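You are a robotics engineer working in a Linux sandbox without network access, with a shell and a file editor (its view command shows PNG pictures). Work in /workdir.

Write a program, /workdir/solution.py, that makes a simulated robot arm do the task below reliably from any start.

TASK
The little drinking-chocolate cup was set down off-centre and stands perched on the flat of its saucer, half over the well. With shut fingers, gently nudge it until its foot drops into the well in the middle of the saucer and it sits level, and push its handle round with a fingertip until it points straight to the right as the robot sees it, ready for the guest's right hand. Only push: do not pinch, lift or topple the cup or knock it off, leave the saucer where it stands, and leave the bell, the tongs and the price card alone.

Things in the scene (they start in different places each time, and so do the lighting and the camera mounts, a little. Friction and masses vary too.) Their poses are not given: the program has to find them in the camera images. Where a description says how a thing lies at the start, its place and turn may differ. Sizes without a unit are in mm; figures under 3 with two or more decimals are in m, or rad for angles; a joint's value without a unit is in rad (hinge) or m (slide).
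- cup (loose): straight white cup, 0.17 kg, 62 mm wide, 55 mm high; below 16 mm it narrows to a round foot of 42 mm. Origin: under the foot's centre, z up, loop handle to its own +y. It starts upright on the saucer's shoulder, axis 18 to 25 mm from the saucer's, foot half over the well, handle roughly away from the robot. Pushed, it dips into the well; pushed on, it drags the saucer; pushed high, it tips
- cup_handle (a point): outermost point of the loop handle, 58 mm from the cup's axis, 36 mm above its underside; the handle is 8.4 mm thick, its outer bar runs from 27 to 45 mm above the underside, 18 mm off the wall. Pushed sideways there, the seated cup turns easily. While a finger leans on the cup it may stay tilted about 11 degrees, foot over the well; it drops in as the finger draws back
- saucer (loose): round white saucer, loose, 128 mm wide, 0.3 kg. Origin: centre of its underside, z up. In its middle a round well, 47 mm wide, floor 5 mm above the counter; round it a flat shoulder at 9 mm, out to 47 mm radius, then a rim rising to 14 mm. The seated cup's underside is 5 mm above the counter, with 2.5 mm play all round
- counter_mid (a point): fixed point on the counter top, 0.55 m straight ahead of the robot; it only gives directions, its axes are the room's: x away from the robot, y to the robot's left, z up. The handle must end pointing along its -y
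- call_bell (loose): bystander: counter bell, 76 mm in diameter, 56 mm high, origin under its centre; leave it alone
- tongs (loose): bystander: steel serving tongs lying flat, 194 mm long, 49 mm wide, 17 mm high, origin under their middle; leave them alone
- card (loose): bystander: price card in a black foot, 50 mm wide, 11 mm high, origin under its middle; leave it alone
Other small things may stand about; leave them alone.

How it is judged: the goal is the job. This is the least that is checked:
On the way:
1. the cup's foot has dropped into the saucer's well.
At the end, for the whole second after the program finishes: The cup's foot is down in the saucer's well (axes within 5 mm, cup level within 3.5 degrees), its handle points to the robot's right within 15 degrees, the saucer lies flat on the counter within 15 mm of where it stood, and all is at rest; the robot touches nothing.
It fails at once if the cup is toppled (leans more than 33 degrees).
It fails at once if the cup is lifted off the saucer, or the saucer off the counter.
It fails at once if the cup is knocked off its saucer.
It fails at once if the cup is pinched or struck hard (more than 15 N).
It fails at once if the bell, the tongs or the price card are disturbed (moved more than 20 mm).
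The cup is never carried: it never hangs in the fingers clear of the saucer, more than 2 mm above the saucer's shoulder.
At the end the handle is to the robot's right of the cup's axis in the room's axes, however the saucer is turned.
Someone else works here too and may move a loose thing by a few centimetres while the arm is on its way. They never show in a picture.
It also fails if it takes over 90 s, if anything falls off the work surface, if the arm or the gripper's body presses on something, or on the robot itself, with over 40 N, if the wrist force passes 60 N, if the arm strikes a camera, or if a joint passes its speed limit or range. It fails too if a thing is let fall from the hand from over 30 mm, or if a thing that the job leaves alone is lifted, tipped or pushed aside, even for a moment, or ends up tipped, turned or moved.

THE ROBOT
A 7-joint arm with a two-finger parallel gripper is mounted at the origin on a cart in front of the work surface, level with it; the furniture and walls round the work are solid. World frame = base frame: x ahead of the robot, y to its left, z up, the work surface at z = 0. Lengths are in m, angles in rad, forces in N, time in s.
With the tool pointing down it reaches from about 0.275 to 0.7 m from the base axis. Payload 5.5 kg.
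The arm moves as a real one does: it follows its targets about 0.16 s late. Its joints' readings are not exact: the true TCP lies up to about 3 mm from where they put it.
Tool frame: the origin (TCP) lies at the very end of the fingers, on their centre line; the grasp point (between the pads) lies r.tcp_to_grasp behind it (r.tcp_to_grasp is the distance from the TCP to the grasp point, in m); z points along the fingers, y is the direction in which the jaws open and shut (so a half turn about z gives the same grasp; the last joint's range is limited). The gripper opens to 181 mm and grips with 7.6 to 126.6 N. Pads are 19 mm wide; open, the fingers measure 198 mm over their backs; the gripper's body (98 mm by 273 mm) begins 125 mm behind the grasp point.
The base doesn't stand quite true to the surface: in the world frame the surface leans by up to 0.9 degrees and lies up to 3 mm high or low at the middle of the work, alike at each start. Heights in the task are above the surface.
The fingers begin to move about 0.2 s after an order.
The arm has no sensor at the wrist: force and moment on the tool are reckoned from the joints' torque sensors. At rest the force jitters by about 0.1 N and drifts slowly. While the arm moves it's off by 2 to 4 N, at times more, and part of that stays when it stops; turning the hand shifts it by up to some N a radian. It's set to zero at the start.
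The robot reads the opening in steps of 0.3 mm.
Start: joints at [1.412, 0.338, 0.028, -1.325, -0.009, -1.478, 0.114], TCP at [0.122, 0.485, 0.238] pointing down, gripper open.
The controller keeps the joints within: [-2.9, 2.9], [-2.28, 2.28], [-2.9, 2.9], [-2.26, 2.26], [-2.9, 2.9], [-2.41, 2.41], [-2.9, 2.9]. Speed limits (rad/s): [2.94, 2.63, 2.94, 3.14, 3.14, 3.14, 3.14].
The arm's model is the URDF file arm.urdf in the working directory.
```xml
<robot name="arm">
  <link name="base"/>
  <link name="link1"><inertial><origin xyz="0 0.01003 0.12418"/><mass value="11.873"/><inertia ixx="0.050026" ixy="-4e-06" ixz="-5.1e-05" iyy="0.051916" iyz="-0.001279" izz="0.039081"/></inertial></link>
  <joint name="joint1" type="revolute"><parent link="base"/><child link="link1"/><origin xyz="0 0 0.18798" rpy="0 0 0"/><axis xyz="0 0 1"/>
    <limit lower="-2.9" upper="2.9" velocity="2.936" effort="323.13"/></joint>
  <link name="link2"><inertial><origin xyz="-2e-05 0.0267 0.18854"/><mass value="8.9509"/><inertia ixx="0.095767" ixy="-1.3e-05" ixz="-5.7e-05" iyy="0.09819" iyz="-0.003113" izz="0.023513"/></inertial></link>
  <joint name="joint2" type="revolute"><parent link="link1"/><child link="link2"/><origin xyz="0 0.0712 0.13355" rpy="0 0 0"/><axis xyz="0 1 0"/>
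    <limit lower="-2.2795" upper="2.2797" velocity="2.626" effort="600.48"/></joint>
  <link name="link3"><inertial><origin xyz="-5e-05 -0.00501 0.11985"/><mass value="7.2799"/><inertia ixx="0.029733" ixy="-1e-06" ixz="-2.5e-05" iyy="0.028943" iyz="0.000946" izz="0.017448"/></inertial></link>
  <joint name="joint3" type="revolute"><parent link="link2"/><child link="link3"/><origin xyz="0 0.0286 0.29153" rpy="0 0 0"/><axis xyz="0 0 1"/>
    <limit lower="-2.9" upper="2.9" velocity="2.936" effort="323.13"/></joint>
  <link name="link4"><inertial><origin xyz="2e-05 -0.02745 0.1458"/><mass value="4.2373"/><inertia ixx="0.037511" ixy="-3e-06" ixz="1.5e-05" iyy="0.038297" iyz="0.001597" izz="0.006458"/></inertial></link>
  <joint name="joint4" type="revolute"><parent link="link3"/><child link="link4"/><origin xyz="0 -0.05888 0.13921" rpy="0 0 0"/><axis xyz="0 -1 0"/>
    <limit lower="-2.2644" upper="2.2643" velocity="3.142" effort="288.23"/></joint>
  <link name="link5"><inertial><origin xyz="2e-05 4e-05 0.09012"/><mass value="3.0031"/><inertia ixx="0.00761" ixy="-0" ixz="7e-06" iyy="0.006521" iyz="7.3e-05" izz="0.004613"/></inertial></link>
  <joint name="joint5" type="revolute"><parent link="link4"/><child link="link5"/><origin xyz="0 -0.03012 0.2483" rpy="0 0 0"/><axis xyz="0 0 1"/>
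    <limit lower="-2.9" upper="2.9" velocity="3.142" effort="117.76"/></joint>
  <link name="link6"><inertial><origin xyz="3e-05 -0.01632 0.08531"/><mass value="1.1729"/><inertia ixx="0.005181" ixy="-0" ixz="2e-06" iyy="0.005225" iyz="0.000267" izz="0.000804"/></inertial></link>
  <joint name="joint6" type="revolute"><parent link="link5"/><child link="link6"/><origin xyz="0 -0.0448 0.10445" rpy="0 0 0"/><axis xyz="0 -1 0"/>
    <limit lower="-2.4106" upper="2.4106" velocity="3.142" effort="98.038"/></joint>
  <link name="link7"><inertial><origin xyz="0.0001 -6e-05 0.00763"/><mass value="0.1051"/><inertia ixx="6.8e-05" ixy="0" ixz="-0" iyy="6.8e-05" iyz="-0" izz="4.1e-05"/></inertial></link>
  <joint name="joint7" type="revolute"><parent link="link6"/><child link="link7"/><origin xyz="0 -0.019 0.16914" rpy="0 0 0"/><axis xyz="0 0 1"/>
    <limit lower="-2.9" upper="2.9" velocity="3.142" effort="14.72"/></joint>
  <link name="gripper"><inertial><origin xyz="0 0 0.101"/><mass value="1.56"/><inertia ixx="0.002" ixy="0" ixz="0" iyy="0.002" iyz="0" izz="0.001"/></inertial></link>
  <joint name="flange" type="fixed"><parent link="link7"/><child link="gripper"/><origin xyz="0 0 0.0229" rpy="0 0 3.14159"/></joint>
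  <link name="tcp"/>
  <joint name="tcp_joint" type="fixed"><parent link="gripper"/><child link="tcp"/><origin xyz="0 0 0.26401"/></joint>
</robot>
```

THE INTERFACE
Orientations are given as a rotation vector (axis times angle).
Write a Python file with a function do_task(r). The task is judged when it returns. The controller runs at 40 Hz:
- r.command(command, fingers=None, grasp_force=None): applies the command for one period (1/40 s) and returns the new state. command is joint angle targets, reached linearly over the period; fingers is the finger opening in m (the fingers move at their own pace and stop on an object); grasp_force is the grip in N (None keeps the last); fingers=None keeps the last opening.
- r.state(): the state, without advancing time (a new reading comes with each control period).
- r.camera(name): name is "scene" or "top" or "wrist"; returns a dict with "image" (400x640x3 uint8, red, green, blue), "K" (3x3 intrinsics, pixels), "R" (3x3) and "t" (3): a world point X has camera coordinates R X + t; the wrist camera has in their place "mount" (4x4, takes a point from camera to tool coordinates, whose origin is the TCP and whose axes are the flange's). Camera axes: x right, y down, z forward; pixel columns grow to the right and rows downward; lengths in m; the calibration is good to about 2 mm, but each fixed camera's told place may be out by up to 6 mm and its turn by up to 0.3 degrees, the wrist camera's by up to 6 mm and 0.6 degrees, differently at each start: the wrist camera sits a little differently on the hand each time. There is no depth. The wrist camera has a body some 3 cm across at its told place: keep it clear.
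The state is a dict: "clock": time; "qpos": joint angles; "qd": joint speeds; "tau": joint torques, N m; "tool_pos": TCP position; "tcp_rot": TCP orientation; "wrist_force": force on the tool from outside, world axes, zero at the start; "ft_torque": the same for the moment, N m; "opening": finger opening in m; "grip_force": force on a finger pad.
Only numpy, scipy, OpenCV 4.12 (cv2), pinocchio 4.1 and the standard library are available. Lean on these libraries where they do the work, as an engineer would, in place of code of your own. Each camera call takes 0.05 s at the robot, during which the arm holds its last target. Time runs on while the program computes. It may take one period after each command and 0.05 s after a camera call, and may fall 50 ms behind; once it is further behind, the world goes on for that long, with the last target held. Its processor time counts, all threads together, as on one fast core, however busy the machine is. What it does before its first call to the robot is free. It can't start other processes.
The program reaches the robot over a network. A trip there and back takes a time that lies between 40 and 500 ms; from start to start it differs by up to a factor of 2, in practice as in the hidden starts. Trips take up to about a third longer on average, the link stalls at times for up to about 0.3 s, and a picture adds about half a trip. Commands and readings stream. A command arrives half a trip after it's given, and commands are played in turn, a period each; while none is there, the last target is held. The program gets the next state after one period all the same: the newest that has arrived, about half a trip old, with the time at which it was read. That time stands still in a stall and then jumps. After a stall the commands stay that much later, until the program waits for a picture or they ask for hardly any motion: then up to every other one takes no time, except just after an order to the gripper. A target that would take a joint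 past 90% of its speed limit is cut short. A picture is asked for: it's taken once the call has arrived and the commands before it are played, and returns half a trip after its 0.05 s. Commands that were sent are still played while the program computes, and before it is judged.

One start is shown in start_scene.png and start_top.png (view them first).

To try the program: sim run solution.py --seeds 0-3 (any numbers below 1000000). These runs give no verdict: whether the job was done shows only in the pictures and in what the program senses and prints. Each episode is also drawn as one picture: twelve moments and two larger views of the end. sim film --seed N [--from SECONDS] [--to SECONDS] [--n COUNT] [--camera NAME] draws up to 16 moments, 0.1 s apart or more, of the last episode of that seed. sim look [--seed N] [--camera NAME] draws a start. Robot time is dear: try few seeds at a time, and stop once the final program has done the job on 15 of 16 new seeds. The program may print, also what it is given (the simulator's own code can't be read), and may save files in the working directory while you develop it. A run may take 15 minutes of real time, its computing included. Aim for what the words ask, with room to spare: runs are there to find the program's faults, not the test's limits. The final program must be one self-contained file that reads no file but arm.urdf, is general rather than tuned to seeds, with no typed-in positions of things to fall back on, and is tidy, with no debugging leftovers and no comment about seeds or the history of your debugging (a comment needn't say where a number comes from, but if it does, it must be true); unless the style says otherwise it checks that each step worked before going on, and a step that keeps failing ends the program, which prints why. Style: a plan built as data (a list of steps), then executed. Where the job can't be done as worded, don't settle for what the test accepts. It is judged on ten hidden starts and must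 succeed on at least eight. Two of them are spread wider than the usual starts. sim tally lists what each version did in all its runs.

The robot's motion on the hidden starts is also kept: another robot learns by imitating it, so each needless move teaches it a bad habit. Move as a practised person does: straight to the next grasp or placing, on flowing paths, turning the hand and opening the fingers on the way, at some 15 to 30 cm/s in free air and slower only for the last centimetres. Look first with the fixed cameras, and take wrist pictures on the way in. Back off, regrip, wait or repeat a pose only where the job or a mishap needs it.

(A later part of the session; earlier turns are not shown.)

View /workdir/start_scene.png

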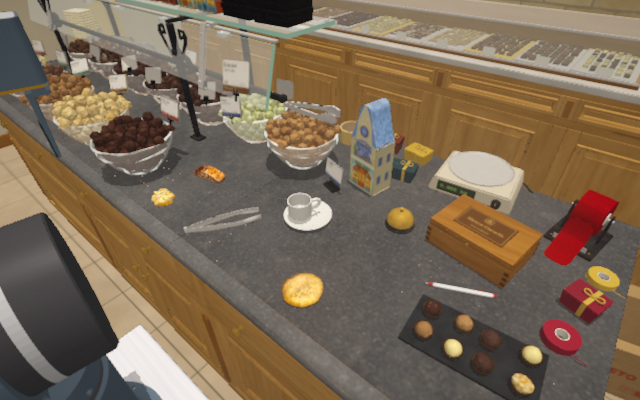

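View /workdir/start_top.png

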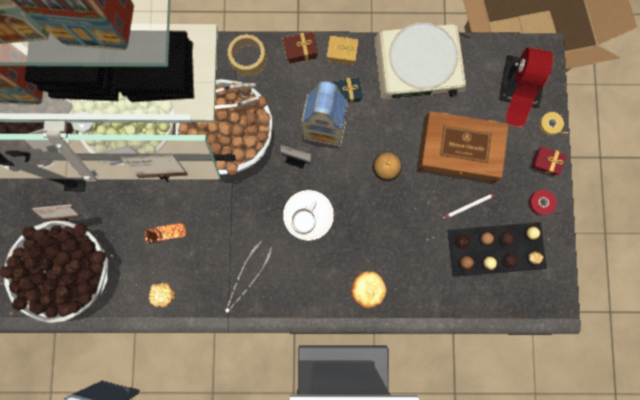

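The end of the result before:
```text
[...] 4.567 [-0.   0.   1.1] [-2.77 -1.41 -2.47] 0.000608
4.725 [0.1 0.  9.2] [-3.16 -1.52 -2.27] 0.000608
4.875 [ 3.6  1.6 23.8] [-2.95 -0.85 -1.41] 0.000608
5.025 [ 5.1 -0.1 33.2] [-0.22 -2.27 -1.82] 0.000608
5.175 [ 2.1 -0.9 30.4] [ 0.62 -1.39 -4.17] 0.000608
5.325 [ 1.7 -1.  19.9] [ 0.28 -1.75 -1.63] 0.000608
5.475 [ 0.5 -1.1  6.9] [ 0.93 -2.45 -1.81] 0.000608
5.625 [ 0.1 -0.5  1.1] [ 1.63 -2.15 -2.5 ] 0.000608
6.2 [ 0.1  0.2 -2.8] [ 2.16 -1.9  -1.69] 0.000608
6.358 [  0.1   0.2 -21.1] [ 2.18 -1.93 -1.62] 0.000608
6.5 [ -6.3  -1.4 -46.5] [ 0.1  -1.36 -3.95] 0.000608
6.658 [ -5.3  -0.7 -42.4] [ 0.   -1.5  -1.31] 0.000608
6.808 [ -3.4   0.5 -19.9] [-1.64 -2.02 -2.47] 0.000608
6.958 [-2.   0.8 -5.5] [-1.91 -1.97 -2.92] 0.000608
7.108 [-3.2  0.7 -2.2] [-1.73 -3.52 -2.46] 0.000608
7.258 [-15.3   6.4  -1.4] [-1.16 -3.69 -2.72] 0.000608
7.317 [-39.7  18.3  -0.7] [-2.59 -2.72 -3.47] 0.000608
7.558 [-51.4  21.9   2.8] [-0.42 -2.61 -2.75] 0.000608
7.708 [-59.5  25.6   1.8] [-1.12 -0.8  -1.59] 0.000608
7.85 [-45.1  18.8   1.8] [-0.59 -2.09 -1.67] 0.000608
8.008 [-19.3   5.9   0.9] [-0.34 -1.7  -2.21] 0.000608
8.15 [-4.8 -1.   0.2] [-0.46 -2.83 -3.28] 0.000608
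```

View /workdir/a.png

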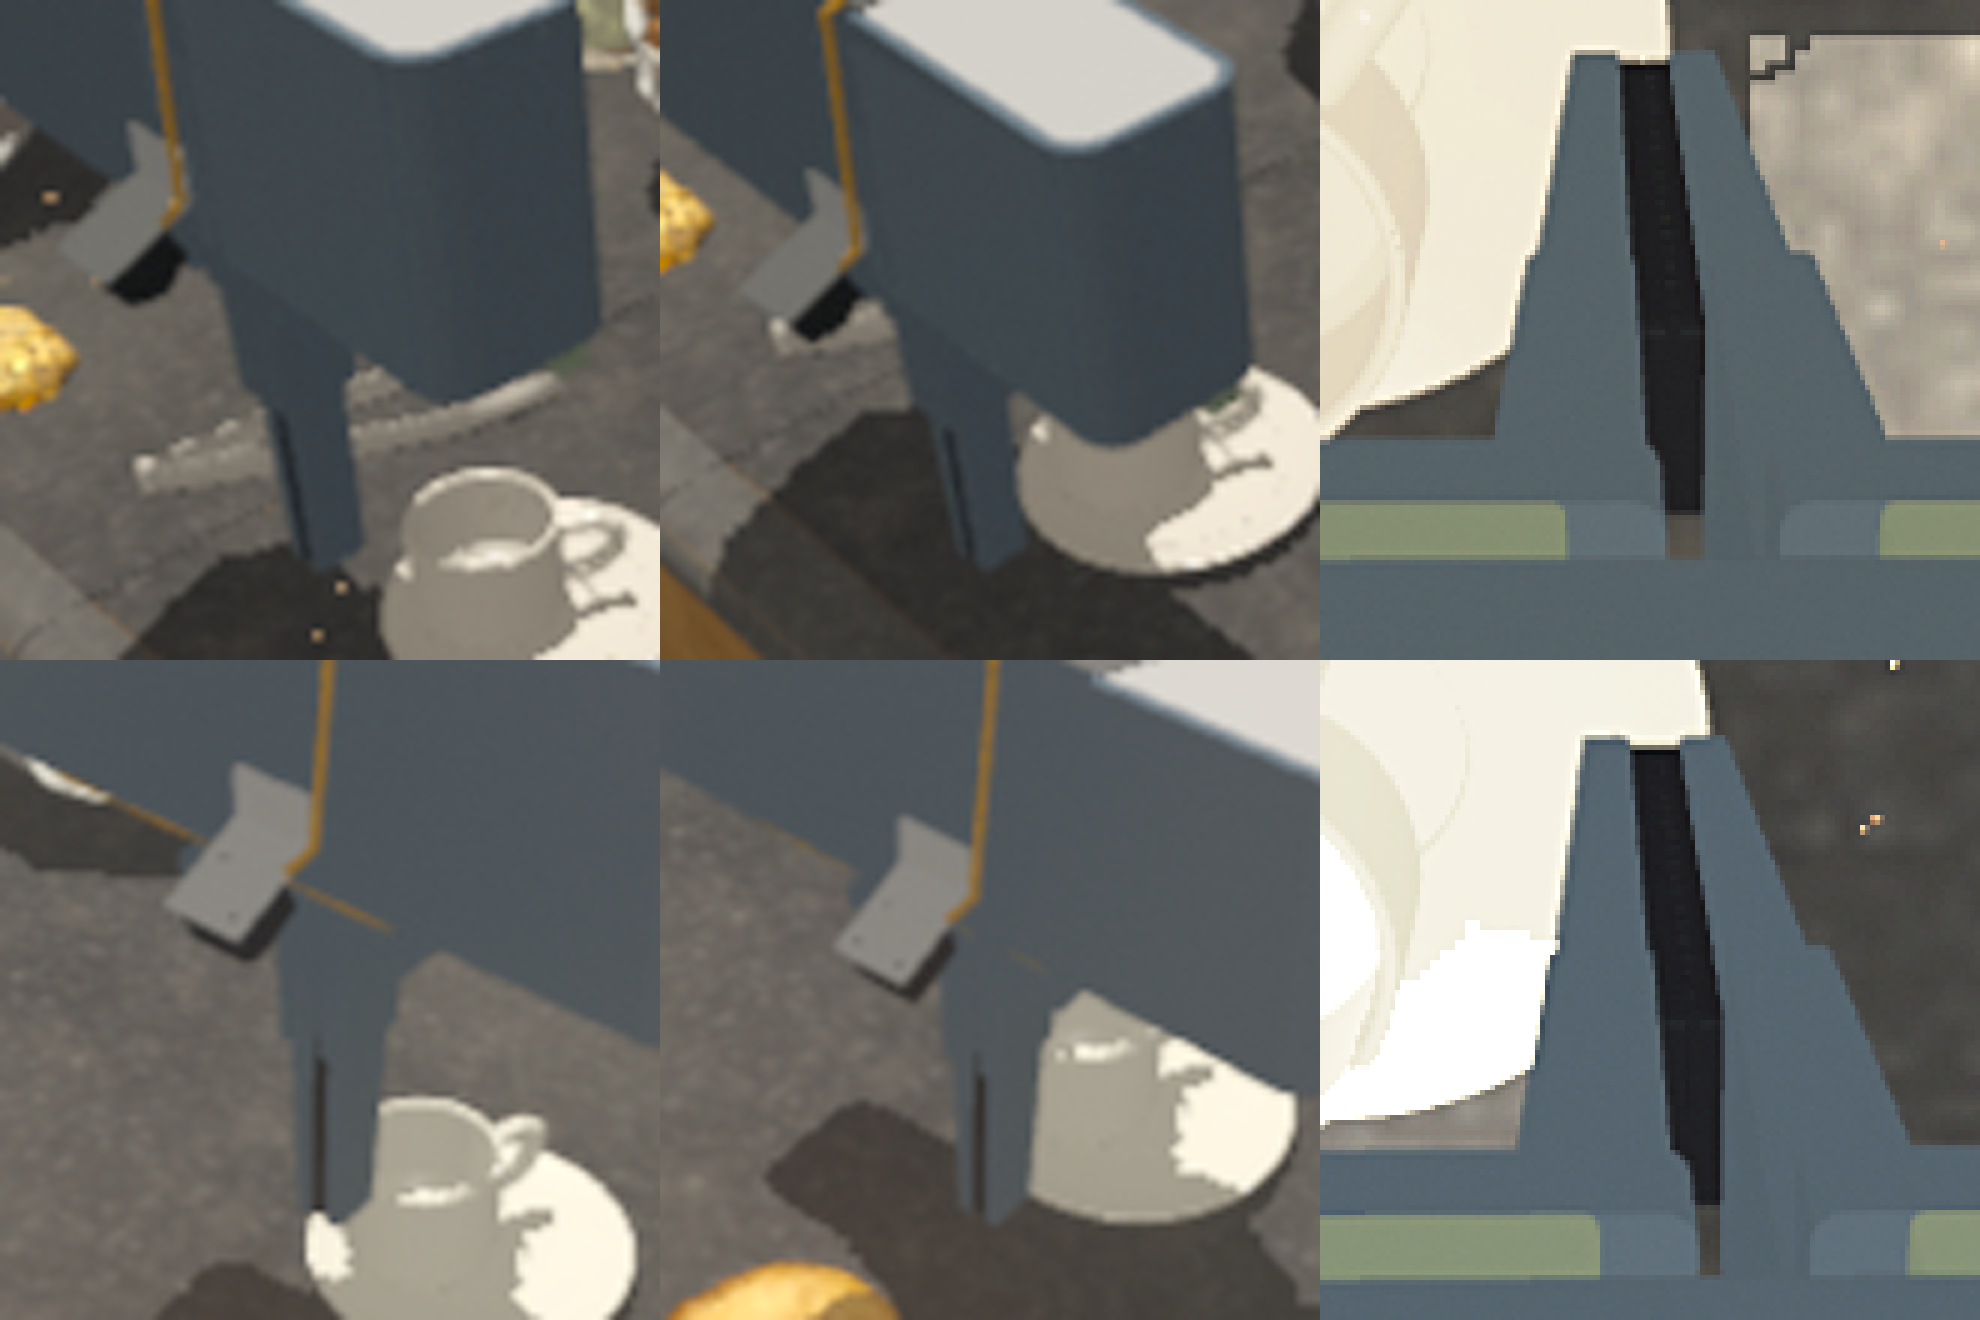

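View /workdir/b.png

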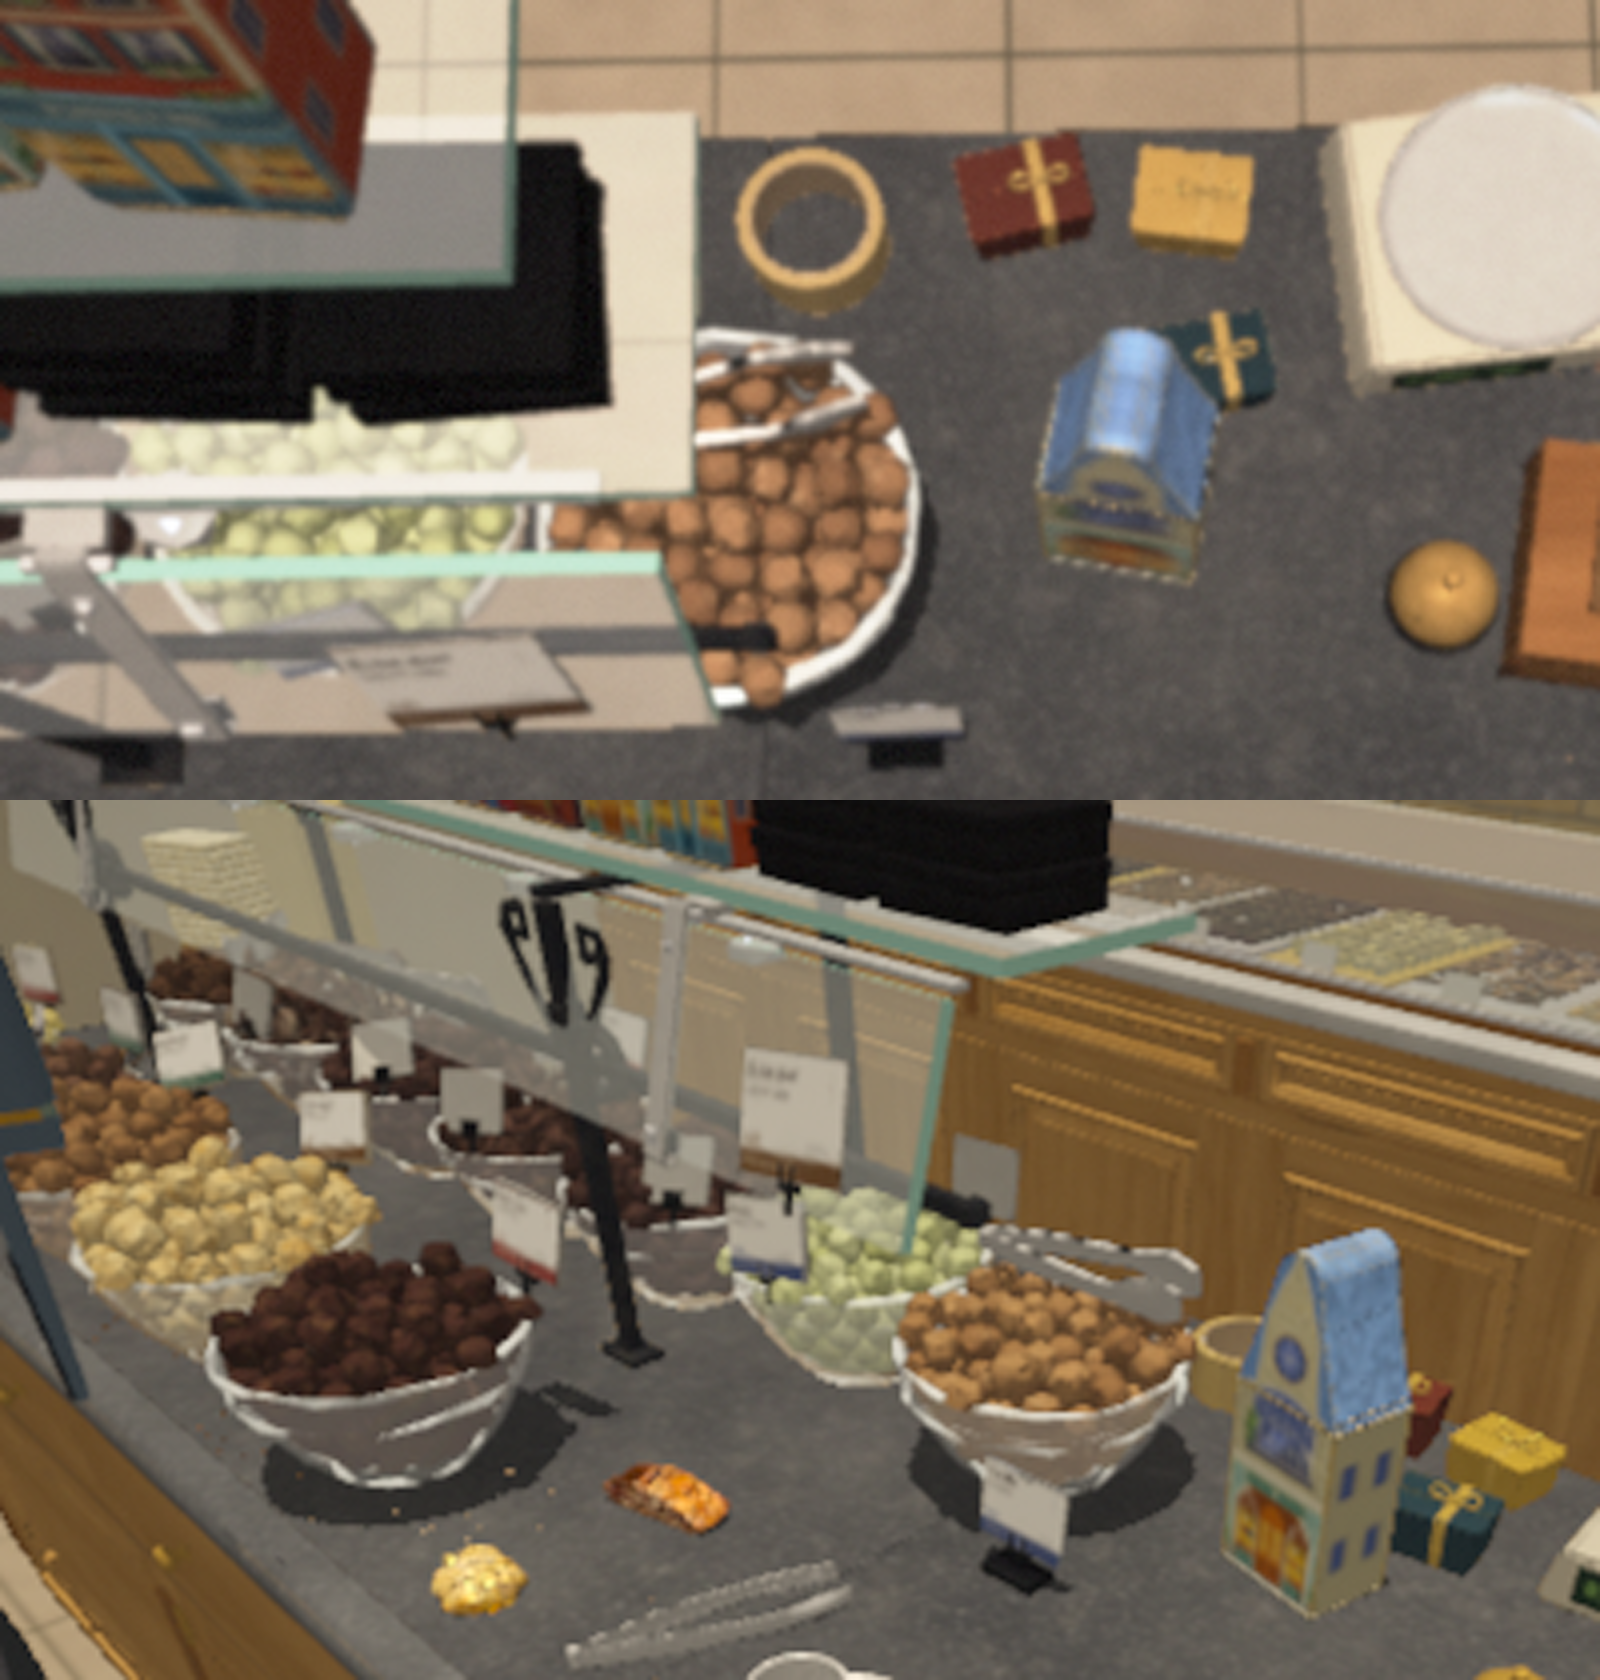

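```bash
cd /workdir; cat > dev/tri.py <<'E'
import pickle,cv2,numpy as np
o,l=pickle.load(open('data/p_462_163.pkl','rb'))
P=[c['K']@np.c_[c['R'],c['t']] for n,c,s in o[:2]]
for n,a,b in [('glass bot',(715,715),(905,1250)),('glass top',(660,560),(948,1000)),('shelf',(695,495),(1000,968)),('rail',(775,640),(985,1210)),('house top',(1130,450),(1315,1250)),('house base',(1190,578),(1312,1612)),('card',(960,712),(1068,1500)),('tongs',(850,345),(1195,1270))]:
    X=cv2.triangulatePoints(P[0],P[1],np.array([a[0]/4+50,a[1]/4.]),np.array([b[0]/4+50,(b[1]-800)/4])); print(n,(X[:3,0]/X[3,0]).round(3))
E
python dev/tri.py
cat > dev/v3.py <<'E'
import pickle,glob,cv2,numpy as np
rows=[]
for f in sorted(glob.glob('data/p_*.pkl')):
    o,l=pickle.load(open(f,'rb'))
    rows.append(cv2.resize(o[6][1]['image'][0:260,200:460,::-1],None,fx=3.5,fy=3.5,interpolation=cv2.INTER_NEAREST))
cv2.imwrite('a.png',np.vstack([np.hstack(rows[:2]),np.hstack(rows[2:])]))
rows=[pickle.load(open(f,'rb'))['wrist']['image'][:,:,::-1] for f in sorted(glob.glob('data/g*.pkl'))[:6]]
cv2.imwrite('b.png',np.vstack([np.hstack(rows[:3]),np.hstack(rows[3:])]))
E
python dev/v3.py
```

View /workdir/a.png

View /workdir/b.png

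```text
glass bot [0.655 0.301 0.233]
glass top [0.702 0.302 0.382]
shelf [0.729 0.283 0.4  ]
rail [0.69  0.264 0.262]
house top [0.792 0.074 0.266]
house base [0.784 0.031 0.011]
card [0.683 0.177 0.083]
tongs [0.887 0.236 0.169]
```

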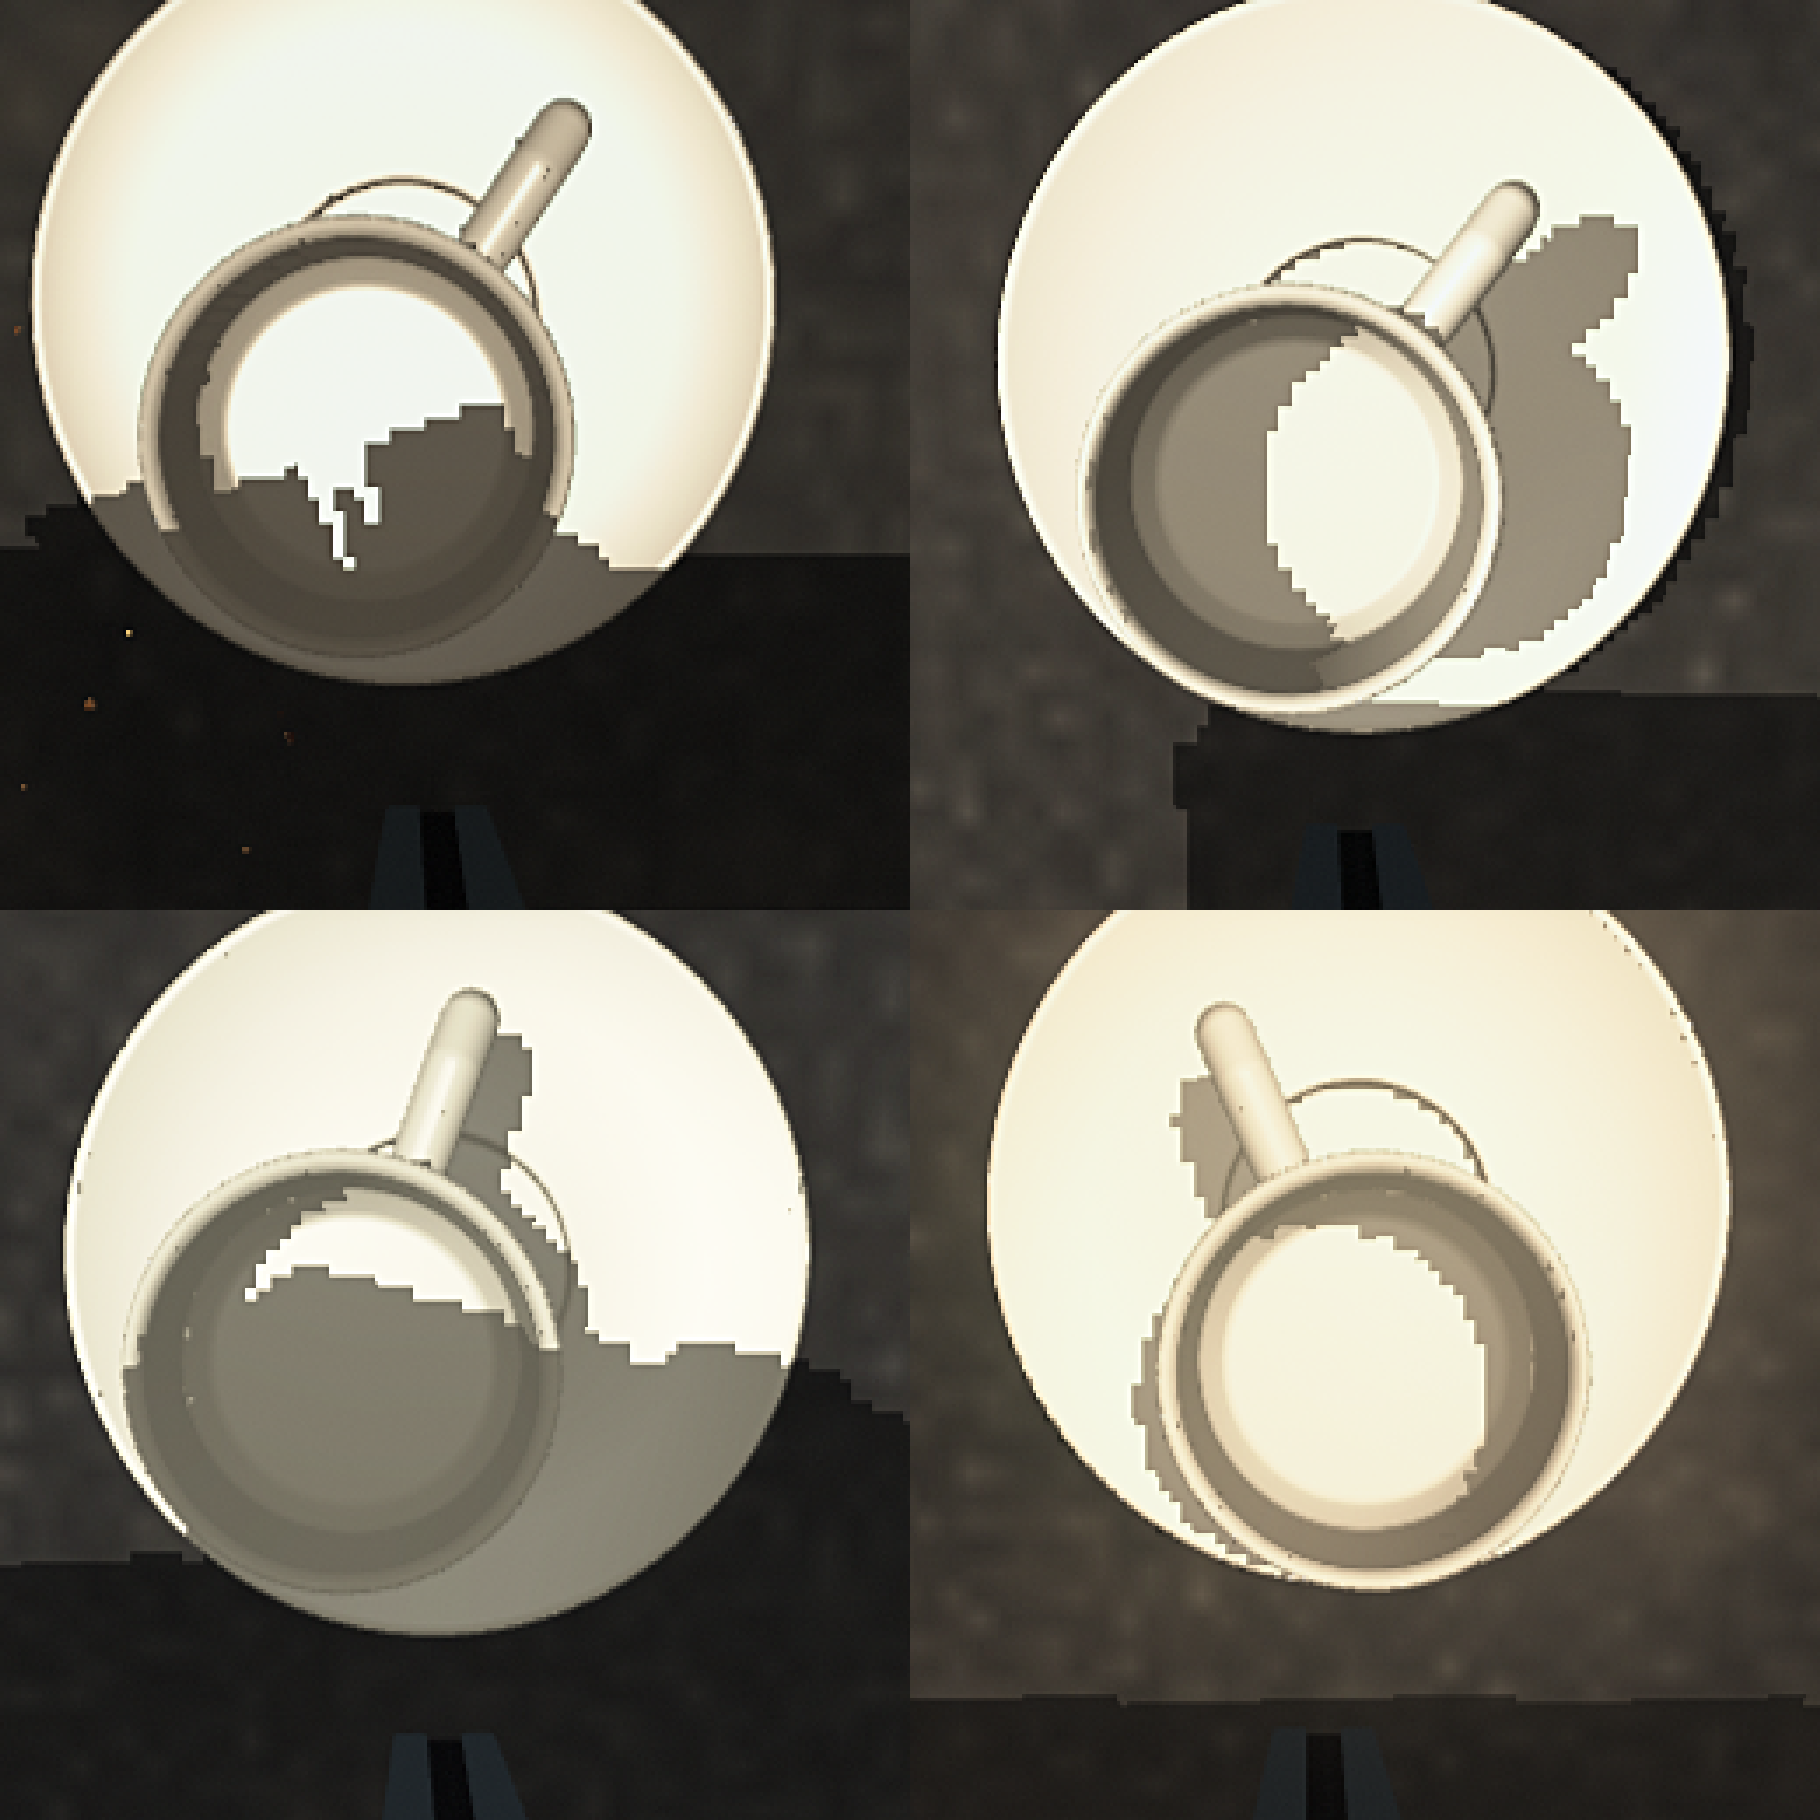

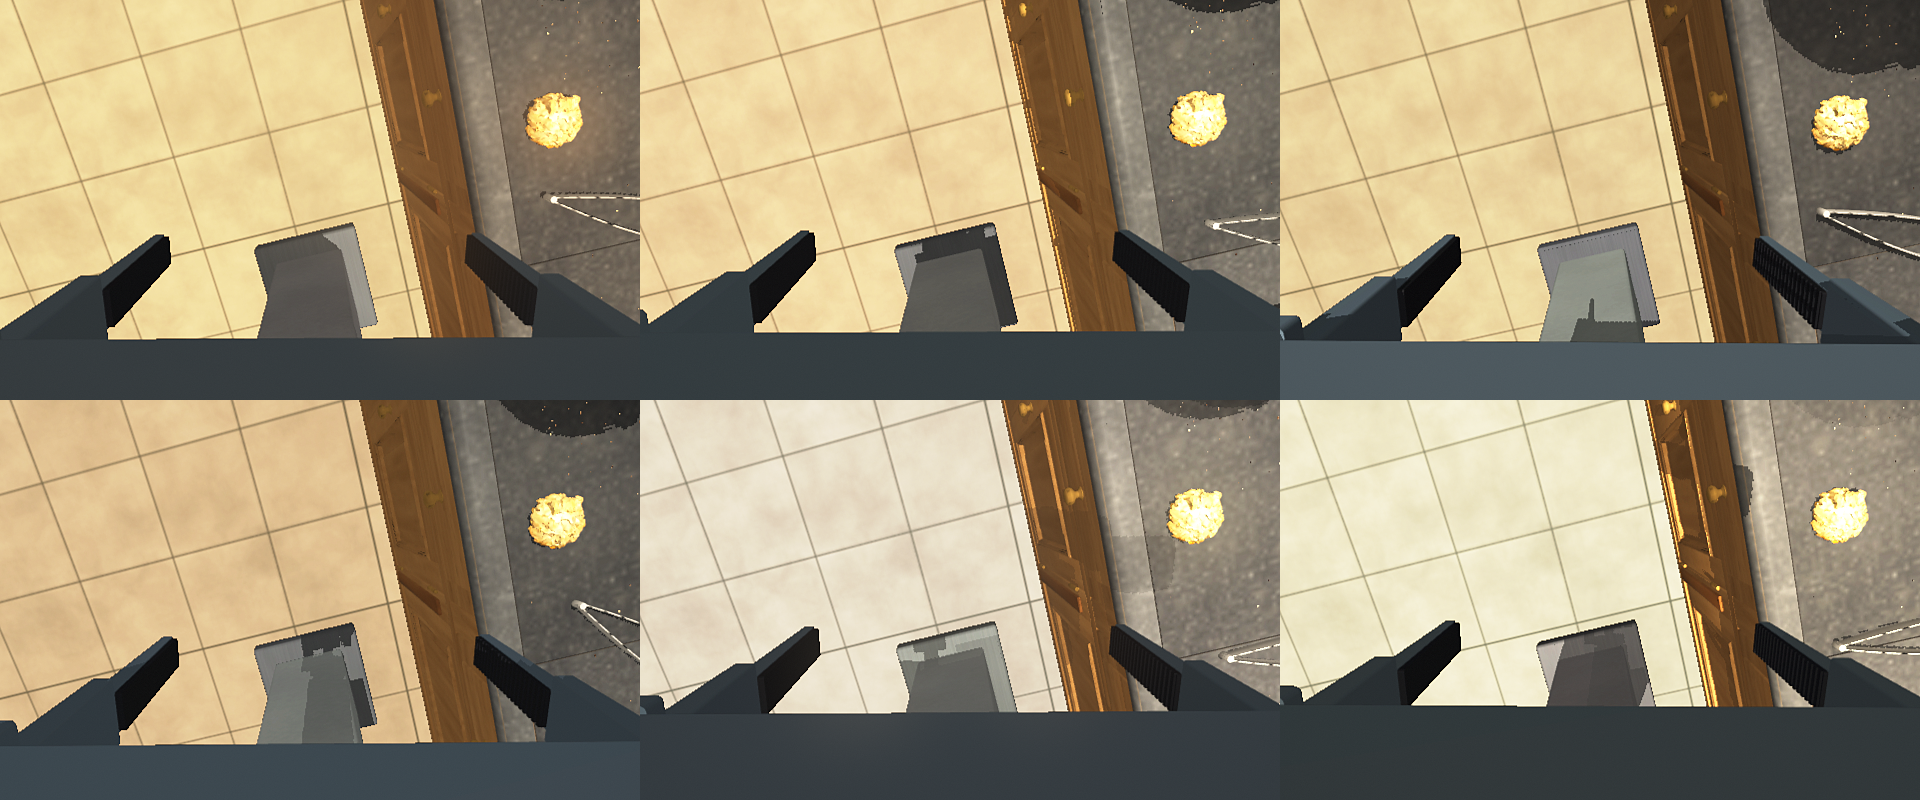

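```bash
cd /workdir; mkdir -p data/looks; time (for s in $(seq 100 159); do f=$(sim look --seed $s --camera top | awk '{print $2}'); mv $f data/looks/$s.png; done); cat > dev/dist.py <<'E'
import pickle,cv2,numpy as np,glob
o,l=pickle.load(open('data/p_462_163.pkl','rb')); c=o[0][1]
ref=c['image'][:,:,::-1].copy(); sift=cv2.SIFT_create(); k0,d0=sift.detectAndCompute(ref,None)
acc=ref.copy()*0;res=[]
for f in sorted(glob.glob('data/looks/*.png')):
    im=cv2.imread(f); k,d=sift.detectAndCompute(im,None)
    m=[a for a,b in cv2.BFMatcher().knnMatch(d,d0,2) if a.distance<.75*b.distance and k[a.queryIdx].pt[0]>200]
    A,_=cv2.estimateAffinePartial2D(np.float32([k[a.queryIdx].pt for a in m]),np.float32([k0[a.trainIdx].pt for a in m]))
    w=cv2.warpAffine(im,A,(640,400)); acc=np.maximum(acc,w)
    g=w.min(2).astype(np.float32);rad=25
    y,x=np.mgrid[-40:41,-40:41]; dd=np.hypot(x,y)
    kk=(dd<rad-1)/np.sum(dd<rad-1)-((dd>rad+1)&(dd<rad+6))/np.sum((dd>rad+1)&(dd<rad+6))
    s=cv2.filter2D(g,-1,kk); v,u=np.unravel_index(s.argmax(),s.shape)
    oo=-c['R'].T@c['t']; ray=c['R'].T@np.linalg.solve(c['K'],[u,v,1]); p=oo+ray*(.014-oo[2])/ray[2]
    s2=s.copy(); cv2.circle(s2,(int(u),int(v)),40,0,-1)
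    res.append((p[0],p[1],int(f[-7:-4]),s.max(),s2.max(),w[v-35:v+35,u-35:u+35]))
res.sort(key=lambda a:a[0])
for a in res: print(np.round(a[:5],3))
t=[cv2.putText(cv2.resize(a[5],None,fx=2.5,fy=2.5,interpolation=cv2.INTER_CUBIC),str(a[2]),(0,14),0,.5,(0,255,0)) for a in res]
cv2.imwrite('a.png',np.vstack([np.hstack(t[i:i+10]) for i in range(0,60,10)]));cv2.imwrite('b.png',cv2.resize(acc,None,fx=2,fy=2))
E
python dev/dist.py
```

View /workdir/a.png

View /workdir/b.png

```text
[  0.44    0.161 138.    138.144  50.148]
[ 4.52000e-01 -9.80000e-02  1.15000e+02  1.36683e+02  6.30400e+01]
[4.53000e-01 4.00000e-03 1.50000e+02 1.45358e+02 6.13770e+01]
[ 4.55000e-01 -4.00000e-03  1.49000e+02  1.58489e+02  6.23170e+01]
[ 4.62000e-01 -7.00000e-02  1.03000e+02  1.52505e+02  6.64090e+01]
[4.75000e-01 1.51000e-01 1.54000e+02 1.38793e+02 6.67120e+01]
[4.81000e-01 1.30000e-02 1.13000e+02 1.49843e+02 8.94840e+01]
[ 4.85000e-01 -5.60000e-02  1.44000e+02  1.37961e+02  6.03470e+01]
[ 4.87000e-01 -7.10000e-02  1.17000e+02  1.34476e+02  7.93630e+01]
[4.91000e-01 3.10000e-02 1.29000e+02 1.50975e+02 5.72790e+01]
[ 4.93000e-01 -4.00000e-02  1.53000e+02  1.32149e+02  4.87660e+01]
[ 5.02000e-01 -7.40000e-02  1.51000e+02  1.32464e+02  8.70340e+01]
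[5.09000e-01 1.50000e-02 1.46000e+02 1.38829e+02 6.00960e+01]
[5.0900e-01 6.1000e-02 1.1200e+02 1.4306e+02 5.2668e+01]
[5.09000e-01 8.40000e-02 1.30000e+02 1.43631e+02 7.47620e+01]
[5.1100e-01 8.0000e-03 1.4800e+02 1.5811e+02 8.3752e+01]
[5.12000e-01 6.60000e-02 1.19000e+02 1.57094e+02 6.27330e+01]
[ 5.16000e-01 -1.80000e-02  1.56000e+02  1.50708e+02  5.50900e+01]
[5.16000e-01 3.00000e-02 1.02000e+02 1.44222e+02 6.32090e+01]
[ 5.17000e-01 -1.08000e-01  1.28000e+02  1.50067e+02  8.21210e+01]
[5.19000e-01 3.00000e-02 1.37000e+02 1.48753e+02 7.06080e+01]
[ 5.23000e-01 -3.40000e-02  1.34000e+02  1.44473e+02  5.90160e+01]
[5.27000e-01 2.50000e-02 1.05000e+02 1.54396e+02 6.44600e+01]
[5.32000e-01 2.50000e-02 1.22000e+02 1.43522e+02 5.12380e+01]
[5.32000e-01 2.50000e-02 1.24000e+02 1.62597e+02 6.07770e+01]
[5.32000e-01 6.10000e-02 1.01000e+02 1.53353e+02 6.11340e+01]
[ 5.37000e-01 -1.34000e-01  1.36000e+02  1.37208e+02  9.32960e+01]
[ 5.44000e-01 -3.10000e-02  1.47000e+02  1.46728e+02  5.61630e+01]
[5.46000e-01 1.42000e-01 1.55000e+02 1.41499e+02 8.45670e+01]
[5.48000e-01 1.14000e-01 1.39000e+02 1.50622e+02 5.40350e+01]
[5.53000e-01 8.90000e-02 1.27000e+02 1.51356e+02 8.42760e+01]
[5.56000e-01 9.10000e-02 1.08000e+02 1.52274e+02 8.29810e+01]
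[ 5.64000e-01 -6.80000e-02  1.14000e+02  1.51727e+02  7.77490e+01]
[5.65000e-01 3.70000e-02 1.10000e+02 1.46436e+02 5.51770e+01]
[5.72000e-01 1.00000e-03 1.25000e+02 1.43735e+02 7.80000e+01]
[5.73000e-01 3.20000e-02 1.11000e+02 1.23155e+02 5.96120e+01]
[5.76000e-01 9.40000e-02 1.04000e+02 1.64048e+02 8.59720e+01]
[5.83000e-01 2.40000e-02 1.52000e+02 1.59982e+02 9.64020e+01]
[5.84000e-01 1.29000e-01 1.32000e+02 1.37805e+02 8.92240e+01]
[5.91000e-01 6.00000e-03 1.06000e+02 1.30367e+02 5.96460e+01]
[ 5.95000e-01 -1.70000e-02  1.58000e+02  1.40632e+02  5.55900e+01]
[6.0400e-01 1.6000e-02 1.3500e+02 1.4291e+02 7.7687e+01]
[6.04000e-01 6.20000e-02 1.16000e+02 1.46103e+02 7.46810e+01]
[6.09000e-01 1.10000e-02 1.42000e+02 1.53128e+02 5.98310e+01]
[6.14000e-01 5.20000e-02 1.00000e+02 1.38705e+02 5.37320e+01]
[6.17000e-01 6.50000e-02 1.33000e+02 1.35482e+02 4.88100e+01]
[6.18000e-01 1.01000e-01 1.26000e+02 1.56859e+02 8.16560e+01]
[6.20000e-01 9.60000e-02 1.07000e+02 1.45525e+02 5.92280e+01]
[6.22000e-01 2.30000e-02 1.23000e+02 1.43264e+02 8.87630e+01]
[6.22000e-01 2.60000e-02 1.18000e+02 1.51405e+02 5.72370e+01]
[ 6.31000e-01 -7.50000e-02  1.43000e+02  1.49927e+02  5.16700e+01]
[ 6.32000e-01 -1.00000e-02  1.40000e+02  1.43054e+02  9.16520e+01]
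[6.40000e-01 2.00000e-02 1.57000e+02 1.44292e+02 6.32750e+01]
[6.43000e-01 4.40000e-02 1.45000e+02 1.54496e+02 7.66720e+01]
[ 6.4400e-01 -8.8000e-02  1.2100e+02  1.4428e+02  5.1465e+01]
[ 6.45000e-01 -1.30000e-02  1.31000e+02  1.51199e+02  8.57570e+01]
[ 6.47000e-01 -3.70000e-02  1.09000e+02  1.57005e+02  5.94610e+01]
[  0.657   0.144 141.     94.533  52.052]
[6.61000e-01 7.00000e-03 1.59000e+02 1.54869e+02 5.74460e+01]
[ 6.81000e-01 -5.00000e-02  1.20000e+02  1.48979e+02  7.08820e+01]

real	2m44.691s
user	0m1.932s
sys	0m0.563s
```

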